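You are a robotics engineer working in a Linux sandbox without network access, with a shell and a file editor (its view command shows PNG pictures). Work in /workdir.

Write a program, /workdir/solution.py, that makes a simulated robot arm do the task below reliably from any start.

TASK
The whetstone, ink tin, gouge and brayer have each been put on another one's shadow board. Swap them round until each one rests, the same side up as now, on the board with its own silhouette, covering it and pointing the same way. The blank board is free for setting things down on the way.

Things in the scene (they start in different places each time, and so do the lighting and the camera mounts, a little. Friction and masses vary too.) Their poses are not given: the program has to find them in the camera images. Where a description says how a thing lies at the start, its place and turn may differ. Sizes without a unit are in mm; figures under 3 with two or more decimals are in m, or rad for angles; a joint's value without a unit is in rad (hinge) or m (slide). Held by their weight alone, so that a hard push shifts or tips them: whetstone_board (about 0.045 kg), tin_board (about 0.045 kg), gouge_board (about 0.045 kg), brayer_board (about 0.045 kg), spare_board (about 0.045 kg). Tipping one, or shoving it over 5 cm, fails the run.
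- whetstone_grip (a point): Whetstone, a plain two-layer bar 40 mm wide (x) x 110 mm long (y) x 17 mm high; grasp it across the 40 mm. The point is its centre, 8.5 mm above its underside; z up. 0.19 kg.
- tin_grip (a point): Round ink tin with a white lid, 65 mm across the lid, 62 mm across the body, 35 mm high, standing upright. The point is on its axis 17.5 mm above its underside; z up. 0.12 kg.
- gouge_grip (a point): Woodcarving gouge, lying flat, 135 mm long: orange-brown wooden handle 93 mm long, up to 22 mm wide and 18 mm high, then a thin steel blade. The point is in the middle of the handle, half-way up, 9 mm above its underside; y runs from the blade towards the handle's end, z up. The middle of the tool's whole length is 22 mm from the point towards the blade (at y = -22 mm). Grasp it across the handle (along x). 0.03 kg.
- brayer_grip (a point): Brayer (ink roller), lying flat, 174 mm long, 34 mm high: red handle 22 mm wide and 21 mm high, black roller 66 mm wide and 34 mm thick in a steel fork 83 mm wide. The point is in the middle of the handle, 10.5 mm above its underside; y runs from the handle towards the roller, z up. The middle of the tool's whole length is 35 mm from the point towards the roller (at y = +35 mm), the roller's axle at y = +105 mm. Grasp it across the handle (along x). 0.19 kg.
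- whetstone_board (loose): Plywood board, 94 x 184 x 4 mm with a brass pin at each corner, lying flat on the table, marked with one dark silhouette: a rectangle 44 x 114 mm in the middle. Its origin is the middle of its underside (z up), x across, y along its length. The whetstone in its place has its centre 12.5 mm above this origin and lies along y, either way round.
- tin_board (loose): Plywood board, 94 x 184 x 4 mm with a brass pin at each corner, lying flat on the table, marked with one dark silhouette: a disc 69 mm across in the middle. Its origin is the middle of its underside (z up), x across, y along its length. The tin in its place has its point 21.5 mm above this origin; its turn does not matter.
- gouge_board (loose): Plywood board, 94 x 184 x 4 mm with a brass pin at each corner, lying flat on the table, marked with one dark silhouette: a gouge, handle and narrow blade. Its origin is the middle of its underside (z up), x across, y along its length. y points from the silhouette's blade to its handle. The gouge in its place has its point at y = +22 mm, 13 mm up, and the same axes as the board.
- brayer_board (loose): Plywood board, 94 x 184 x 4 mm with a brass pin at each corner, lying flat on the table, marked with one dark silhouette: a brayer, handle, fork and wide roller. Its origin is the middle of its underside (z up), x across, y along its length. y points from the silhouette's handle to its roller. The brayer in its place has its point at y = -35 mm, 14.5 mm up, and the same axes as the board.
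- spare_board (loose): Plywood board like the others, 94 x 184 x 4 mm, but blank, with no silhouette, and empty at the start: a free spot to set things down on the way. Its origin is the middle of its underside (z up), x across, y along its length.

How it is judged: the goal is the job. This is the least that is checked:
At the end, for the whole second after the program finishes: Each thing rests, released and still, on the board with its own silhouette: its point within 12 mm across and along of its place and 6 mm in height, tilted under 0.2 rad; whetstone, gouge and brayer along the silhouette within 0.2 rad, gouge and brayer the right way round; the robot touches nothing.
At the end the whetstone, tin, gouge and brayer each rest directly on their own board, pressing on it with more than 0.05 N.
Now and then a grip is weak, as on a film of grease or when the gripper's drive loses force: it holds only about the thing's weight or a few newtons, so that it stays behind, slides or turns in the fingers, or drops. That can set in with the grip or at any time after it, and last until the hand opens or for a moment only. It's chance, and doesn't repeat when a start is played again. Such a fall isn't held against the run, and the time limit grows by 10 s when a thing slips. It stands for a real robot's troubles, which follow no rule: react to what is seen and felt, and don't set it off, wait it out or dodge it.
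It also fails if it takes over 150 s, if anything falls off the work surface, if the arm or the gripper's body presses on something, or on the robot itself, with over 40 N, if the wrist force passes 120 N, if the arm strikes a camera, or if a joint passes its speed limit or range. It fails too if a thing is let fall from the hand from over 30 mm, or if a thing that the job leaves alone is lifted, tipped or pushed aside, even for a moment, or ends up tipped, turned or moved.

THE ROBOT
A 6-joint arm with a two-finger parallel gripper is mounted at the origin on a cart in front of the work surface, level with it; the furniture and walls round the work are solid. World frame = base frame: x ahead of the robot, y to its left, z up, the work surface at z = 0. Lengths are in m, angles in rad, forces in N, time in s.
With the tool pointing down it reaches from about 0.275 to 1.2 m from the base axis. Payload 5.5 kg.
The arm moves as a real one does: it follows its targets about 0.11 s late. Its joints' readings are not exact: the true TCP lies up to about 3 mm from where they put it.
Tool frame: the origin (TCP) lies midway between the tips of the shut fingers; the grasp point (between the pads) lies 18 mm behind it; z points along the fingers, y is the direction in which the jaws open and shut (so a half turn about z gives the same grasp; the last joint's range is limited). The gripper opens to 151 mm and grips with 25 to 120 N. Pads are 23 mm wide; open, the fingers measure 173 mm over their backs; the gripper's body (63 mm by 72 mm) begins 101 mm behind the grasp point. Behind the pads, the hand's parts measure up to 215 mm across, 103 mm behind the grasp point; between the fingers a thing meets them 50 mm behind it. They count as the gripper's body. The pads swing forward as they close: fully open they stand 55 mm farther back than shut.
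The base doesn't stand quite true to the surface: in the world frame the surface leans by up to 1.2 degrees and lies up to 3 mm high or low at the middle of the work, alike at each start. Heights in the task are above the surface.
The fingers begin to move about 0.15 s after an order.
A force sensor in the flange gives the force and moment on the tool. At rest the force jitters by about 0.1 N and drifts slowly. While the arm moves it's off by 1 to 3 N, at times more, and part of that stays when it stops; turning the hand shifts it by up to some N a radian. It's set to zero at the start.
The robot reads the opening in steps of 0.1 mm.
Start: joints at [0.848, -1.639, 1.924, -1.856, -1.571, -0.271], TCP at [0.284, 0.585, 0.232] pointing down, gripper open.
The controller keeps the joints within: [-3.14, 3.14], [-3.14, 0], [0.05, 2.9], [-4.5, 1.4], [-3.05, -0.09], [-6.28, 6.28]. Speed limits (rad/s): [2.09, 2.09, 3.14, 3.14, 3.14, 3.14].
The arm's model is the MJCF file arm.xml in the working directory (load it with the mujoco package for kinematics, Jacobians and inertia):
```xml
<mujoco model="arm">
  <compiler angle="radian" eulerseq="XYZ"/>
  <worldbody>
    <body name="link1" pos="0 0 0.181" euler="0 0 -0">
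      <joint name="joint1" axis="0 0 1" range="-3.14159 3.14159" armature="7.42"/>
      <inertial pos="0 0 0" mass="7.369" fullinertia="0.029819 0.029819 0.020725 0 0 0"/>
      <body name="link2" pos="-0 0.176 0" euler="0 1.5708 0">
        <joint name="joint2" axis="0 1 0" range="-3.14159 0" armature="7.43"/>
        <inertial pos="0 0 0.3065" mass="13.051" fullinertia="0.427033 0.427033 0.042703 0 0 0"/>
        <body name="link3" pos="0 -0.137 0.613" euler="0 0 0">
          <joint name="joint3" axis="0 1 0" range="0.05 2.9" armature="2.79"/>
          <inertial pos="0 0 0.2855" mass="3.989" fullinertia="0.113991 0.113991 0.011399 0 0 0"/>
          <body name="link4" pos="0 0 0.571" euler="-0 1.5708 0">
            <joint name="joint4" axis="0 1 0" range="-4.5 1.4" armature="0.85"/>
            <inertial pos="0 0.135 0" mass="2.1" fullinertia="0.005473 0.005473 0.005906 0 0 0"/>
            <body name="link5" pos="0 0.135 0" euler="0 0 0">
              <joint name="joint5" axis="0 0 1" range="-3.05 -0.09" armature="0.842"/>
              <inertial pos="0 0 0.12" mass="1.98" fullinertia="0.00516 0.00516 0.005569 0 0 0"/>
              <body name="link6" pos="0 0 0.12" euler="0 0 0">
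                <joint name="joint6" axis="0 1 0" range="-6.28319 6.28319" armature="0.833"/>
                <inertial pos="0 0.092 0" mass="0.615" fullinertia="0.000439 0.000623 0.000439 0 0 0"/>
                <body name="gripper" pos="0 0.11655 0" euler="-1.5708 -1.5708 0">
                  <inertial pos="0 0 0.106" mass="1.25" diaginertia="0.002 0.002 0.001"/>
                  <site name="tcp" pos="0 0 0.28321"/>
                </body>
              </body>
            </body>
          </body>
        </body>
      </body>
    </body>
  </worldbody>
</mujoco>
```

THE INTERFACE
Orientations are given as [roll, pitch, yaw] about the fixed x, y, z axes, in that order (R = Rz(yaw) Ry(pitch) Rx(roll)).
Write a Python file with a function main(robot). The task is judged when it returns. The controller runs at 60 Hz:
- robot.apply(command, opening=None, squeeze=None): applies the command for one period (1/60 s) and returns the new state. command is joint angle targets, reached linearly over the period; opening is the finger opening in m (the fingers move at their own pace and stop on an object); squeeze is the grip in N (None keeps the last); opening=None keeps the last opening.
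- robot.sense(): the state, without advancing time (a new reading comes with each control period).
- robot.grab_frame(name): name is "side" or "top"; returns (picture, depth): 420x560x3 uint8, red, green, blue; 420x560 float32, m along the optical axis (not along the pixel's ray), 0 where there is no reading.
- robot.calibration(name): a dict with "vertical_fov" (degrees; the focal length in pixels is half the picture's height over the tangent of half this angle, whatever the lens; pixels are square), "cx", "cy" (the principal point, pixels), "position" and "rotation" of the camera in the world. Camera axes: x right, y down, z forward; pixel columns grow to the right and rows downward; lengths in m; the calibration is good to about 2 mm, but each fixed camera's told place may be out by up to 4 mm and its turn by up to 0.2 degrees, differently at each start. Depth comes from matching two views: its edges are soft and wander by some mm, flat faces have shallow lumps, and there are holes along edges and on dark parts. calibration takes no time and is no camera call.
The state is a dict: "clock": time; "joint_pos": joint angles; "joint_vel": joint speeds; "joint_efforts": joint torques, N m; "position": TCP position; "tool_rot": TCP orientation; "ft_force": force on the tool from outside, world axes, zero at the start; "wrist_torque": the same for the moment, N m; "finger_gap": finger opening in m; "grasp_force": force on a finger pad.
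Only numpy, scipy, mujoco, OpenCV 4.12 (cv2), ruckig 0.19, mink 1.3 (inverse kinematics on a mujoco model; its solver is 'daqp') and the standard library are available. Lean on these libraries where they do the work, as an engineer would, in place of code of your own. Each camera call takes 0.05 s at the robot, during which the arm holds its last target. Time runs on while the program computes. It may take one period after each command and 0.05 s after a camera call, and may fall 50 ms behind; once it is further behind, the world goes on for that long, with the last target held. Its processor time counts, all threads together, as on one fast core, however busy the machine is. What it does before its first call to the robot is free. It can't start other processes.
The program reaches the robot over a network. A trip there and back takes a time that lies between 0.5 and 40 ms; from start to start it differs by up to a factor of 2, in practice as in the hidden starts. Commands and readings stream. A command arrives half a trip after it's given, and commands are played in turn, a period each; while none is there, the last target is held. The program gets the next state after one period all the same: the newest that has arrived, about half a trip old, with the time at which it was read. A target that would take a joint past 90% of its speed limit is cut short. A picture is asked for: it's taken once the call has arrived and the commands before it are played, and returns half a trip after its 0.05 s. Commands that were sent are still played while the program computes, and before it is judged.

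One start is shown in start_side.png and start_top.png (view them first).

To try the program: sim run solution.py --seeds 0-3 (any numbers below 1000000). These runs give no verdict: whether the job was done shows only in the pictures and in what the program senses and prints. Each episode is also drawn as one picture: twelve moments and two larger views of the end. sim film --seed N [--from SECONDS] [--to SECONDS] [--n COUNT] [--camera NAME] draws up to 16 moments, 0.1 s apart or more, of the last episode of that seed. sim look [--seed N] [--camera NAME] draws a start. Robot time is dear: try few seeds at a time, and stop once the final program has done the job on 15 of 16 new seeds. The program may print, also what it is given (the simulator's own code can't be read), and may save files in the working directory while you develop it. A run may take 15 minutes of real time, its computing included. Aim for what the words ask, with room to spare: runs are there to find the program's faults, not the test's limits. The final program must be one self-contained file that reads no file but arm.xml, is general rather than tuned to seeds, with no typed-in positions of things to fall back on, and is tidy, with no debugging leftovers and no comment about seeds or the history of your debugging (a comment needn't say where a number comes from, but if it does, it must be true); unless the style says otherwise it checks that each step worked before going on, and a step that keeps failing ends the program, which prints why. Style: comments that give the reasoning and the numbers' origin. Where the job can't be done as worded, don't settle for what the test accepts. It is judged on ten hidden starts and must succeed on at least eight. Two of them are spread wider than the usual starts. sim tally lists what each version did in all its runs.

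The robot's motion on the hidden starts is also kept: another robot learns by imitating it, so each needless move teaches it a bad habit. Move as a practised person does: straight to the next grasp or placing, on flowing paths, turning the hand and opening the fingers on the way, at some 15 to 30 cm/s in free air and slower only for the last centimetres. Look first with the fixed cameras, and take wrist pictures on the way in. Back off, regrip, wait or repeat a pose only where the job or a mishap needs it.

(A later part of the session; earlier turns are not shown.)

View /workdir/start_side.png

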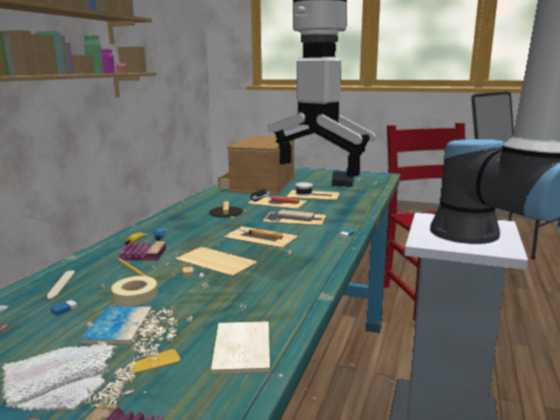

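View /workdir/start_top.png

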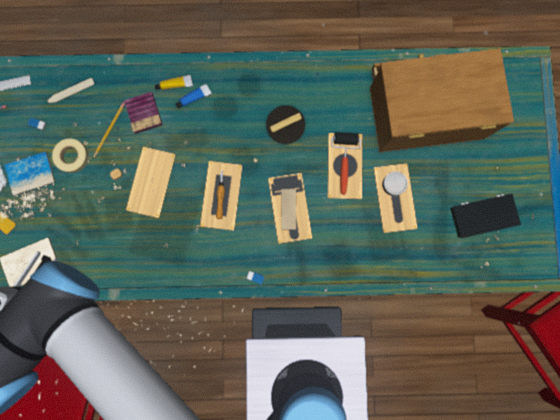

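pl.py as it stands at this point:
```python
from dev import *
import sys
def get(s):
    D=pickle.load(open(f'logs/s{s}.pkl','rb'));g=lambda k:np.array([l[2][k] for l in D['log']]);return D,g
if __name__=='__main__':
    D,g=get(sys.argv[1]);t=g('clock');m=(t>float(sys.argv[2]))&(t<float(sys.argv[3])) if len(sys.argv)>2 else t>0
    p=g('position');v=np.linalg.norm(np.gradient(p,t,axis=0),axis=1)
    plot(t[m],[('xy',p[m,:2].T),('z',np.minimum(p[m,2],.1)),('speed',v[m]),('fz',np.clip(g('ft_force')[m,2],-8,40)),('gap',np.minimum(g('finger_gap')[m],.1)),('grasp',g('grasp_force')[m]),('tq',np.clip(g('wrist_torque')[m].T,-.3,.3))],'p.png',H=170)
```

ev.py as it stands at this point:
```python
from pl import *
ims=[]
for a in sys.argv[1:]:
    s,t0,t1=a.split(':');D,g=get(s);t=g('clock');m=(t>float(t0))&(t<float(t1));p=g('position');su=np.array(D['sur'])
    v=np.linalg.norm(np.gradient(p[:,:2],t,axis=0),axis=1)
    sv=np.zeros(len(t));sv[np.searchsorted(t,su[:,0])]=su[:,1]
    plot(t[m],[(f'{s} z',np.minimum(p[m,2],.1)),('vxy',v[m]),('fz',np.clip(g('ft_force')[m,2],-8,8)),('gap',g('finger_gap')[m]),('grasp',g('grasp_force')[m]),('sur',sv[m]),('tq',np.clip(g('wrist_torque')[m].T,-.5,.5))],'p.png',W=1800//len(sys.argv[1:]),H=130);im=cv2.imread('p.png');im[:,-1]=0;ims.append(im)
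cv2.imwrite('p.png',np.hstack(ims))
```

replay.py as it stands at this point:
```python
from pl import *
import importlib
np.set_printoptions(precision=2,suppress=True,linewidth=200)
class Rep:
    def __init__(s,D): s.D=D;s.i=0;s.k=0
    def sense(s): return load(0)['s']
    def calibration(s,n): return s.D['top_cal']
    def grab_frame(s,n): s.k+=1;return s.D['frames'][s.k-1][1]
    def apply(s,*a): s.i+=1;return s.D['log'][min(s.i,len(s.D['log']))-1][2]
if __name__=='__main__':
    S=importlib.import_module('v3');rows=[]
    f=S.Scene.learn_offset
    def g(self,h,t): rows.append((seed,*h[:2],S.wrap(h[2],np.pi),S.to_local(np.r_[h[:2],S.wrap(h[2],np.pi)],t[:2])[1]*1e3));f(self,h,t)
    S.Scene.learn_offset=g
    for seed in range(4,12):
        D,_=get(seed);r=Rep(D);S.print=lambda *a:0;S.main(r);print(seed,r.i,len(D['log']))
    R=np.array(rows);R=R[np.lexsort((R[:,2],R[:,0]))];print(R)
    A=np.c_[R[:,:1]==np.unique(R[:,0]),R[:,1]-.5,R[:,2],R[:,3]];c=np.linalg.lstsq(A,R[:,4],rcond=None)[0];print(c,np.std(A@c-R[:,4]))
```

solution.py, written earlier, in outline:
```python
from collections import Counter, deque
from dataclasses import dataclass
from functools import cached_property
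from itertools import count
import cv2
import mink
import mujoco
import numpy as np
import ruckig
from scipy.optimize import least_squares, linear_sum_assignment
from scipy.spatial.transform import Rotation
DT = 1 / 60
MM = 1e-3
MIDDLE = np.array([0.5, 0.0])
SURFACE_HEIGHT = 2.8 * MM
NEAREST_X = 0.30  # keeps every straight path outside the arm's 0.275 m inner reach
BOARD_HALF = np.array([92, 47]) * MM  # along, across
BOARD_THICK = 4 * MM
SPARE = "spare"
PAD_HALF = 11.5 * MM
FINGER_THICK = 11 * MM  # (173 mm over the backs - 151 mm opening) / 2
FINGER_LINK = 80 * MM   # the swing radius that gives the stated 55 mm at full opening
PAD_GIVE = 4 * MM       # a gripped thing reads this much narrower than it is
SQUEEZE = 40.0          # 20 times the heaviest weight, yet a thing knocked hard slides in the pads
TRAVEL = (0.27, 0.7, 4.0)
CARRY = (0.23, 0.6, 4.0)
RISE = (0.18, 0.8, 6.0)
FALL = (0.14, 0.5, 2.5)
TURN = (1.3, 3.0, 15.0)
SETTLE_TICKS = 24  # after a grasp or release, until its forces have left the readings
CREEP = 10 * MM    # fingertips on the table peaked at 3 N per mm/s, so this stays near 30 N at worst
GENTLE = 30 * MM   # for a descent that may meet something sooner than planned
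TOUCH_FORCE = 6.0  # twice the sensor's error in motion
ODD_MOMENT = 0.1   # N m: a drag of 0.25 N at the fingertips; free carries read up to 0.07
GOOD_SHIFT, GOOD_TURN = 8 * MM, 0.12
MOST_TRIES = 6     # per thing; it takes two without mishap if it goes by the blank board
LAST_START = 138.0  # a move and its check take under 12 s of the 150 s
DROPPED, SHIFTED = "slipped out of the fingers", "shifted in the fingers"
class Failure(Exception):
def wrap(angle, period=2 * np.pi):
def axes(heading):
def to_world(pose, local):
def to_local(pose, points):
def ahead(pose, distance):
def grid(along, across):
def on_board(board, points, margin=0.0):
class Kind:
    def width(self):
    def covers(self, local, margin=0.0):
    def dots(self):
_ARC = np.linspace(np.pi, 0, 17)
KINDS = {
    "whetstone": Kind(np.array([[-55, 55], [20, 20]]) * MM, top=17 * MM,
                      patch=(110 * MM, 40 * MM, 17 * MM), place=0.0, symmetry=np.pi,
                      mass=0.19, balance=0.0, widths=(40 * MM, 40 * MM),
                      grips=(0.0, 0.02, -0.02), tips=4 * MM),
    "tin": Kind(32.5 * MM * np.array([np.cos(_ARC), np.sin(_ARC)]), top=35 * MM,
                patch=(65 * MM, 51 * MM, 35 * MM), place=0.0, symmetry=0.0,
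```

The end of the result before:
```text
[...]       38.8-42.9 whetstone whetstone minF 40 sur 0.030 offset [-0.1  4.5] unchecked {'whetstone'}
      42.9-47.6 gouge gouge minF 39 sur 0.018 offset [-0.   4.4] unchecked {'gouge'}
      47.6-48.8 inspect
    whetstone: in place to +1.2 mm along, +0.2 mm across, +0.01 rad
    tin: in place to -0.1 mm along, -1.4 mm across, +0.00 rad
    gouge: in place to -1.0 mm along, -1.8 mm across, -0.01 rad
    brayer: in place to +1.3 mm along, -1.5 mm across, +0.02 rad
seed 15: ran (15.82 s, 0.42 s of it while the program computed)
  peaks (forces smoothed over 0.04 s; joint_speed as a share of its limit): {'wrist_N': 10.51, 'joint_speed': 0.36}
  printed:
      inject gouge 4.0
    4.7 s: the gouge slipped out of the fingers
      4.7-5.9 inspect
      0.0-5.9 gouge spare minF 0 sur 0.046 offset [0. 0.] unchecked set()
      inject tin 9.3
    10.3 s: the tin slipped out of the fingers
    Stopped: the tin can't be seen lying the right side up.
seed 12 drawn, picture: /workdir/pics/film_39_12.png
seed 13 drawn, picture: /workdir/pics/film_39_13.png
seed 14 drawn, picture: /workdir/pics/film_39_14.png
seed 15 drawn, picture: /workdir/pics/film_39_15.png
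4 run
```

```bash
cd /workdir; cat > fr.py <<'E'
from pl import *
ims=[]
for a in sys.argv[1:]:
    s,t=a.split(':');D,g=get(s);tt,(im,d)=min(D['frames'],key=lambda f:abs(f[0]-float(t)))
    o=cv2.resize(im[90:300,110:460,::-1],None,fx=1.7,fy=1.7,interpolation=cv2.INTER_CUBIC);cv2.putText(o,f'{s} {tt:.1f}',(5,20),0,.7,(0,255,255),2);ims.append(o)
while len(ims)%3: ims.append(ims[0]*0)
cv2.imwrite('r.png',np.vstack([np.hstack(ims[i:i+3]) for i in range(0,len(ims),3)]))
E
python fr.py 15:5.9 15:11.5 15:15 12:6.1 12:11.9 12:25.1 12:31.6 12:32.9 13:35.4 14:17 14:37.2 14:38.8; python ev.py 13:33:34.5 14:14.3:15.8 15:9:10.5; sim film --seed 15 --from 9.1 --to 10.6 --n 12 --camera side
```

View /workdir/r.png

View /workdir/p.png

```text
picture: /workdir/pics/part_0_15.png
```

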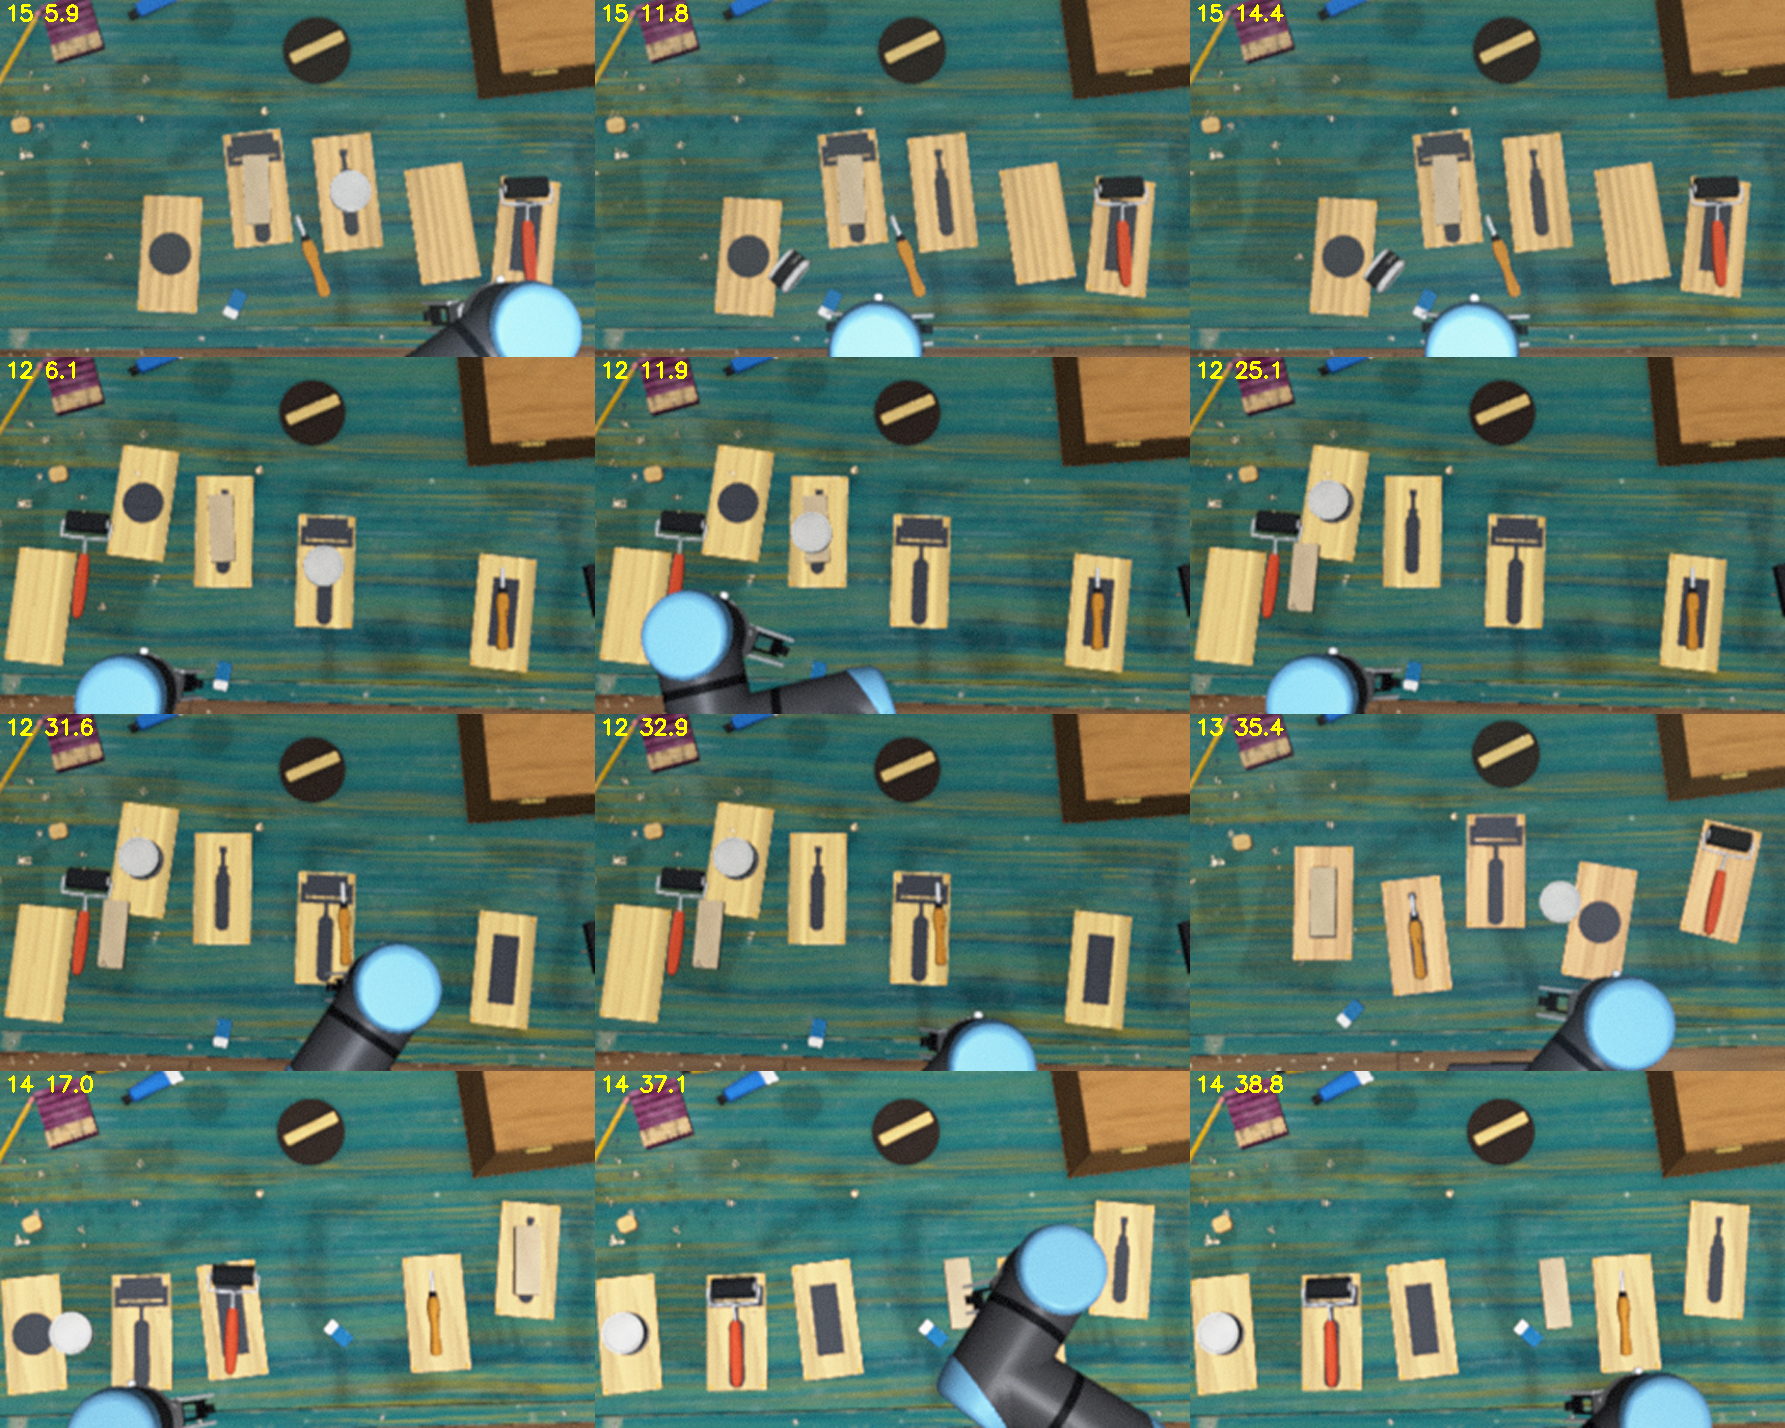

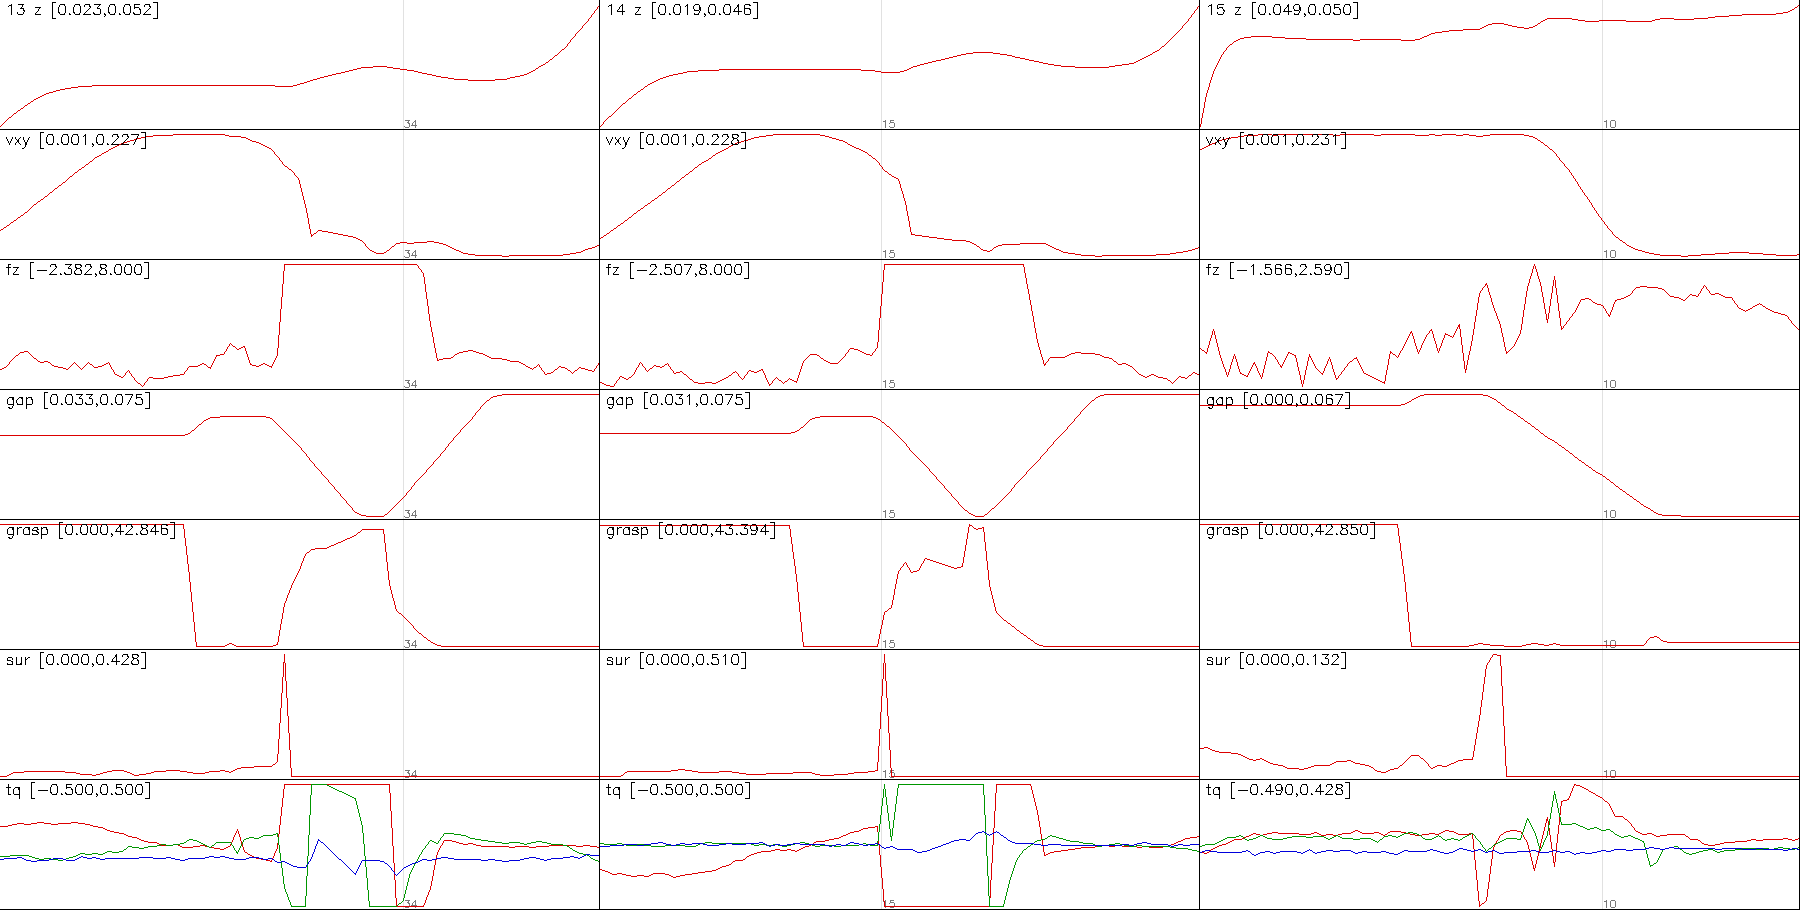

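```bash
cd /workdir; cat > gz.py <<'E'
from replay import *
import solution as S
cols=[]
for s in sys.argv[1:]:
    D,_=get(s);r=Rep(D);sc=S.Scene(r,S.Arm(r));ims=[]
    for _,f in (D['frames'][0],D['frames'][-1]):
        v=S.View(sc.camera,*f);o=v.find_thing('gouge',sc.boards.values(),[sc.things['gouge']],2)
        if o is None: ims.append(np.zeros((640,160,3),'u1'));continue
        G=S.to_world(o[0],S.grid(np.arange(-.1,.06,.00025)[:640],np.arange(-.02,.02,.00025)[:160]))
        px,_=sc.camera.project(np.dstack([G,sc.camera.surface(G)+.015]));ims.append(cv2.remap(f[0],px.astype('f4'),None,cv2.INTER_CUBIC)[...,::-1])
    o=np.vstack(ims).copy();cv2.putText(o,s,(5,20),0,.7,(255,0,0),2);cols.append(o)
cv2.imwrite('r.png',np.hstack(cols))
E
python gz.py 4 5 6 7 8 9 10 12 13 14 15
python - <<'E'
import cv2,numpy as np
ims=[]
for s in (12,13,14):
    im=cv2.imread(f'/workdir/pics/film_39_{s}.png');ims.append(np.hstack([cv2.resize(im[810:1000,100:500],None,fx=2.2,fy=2.2,interpolation=cv2.INTER_CUBIC),cv2.resize(im[840:1030,720:1120],None,fx=2.2,fy=2.2,interpolation=cv2.INTER_CUBIC)]))
cv2.imwrite('/workdir/p.png',np.vstack(ims))
E
```

View /workdir/r.png

View /workdir/p.png

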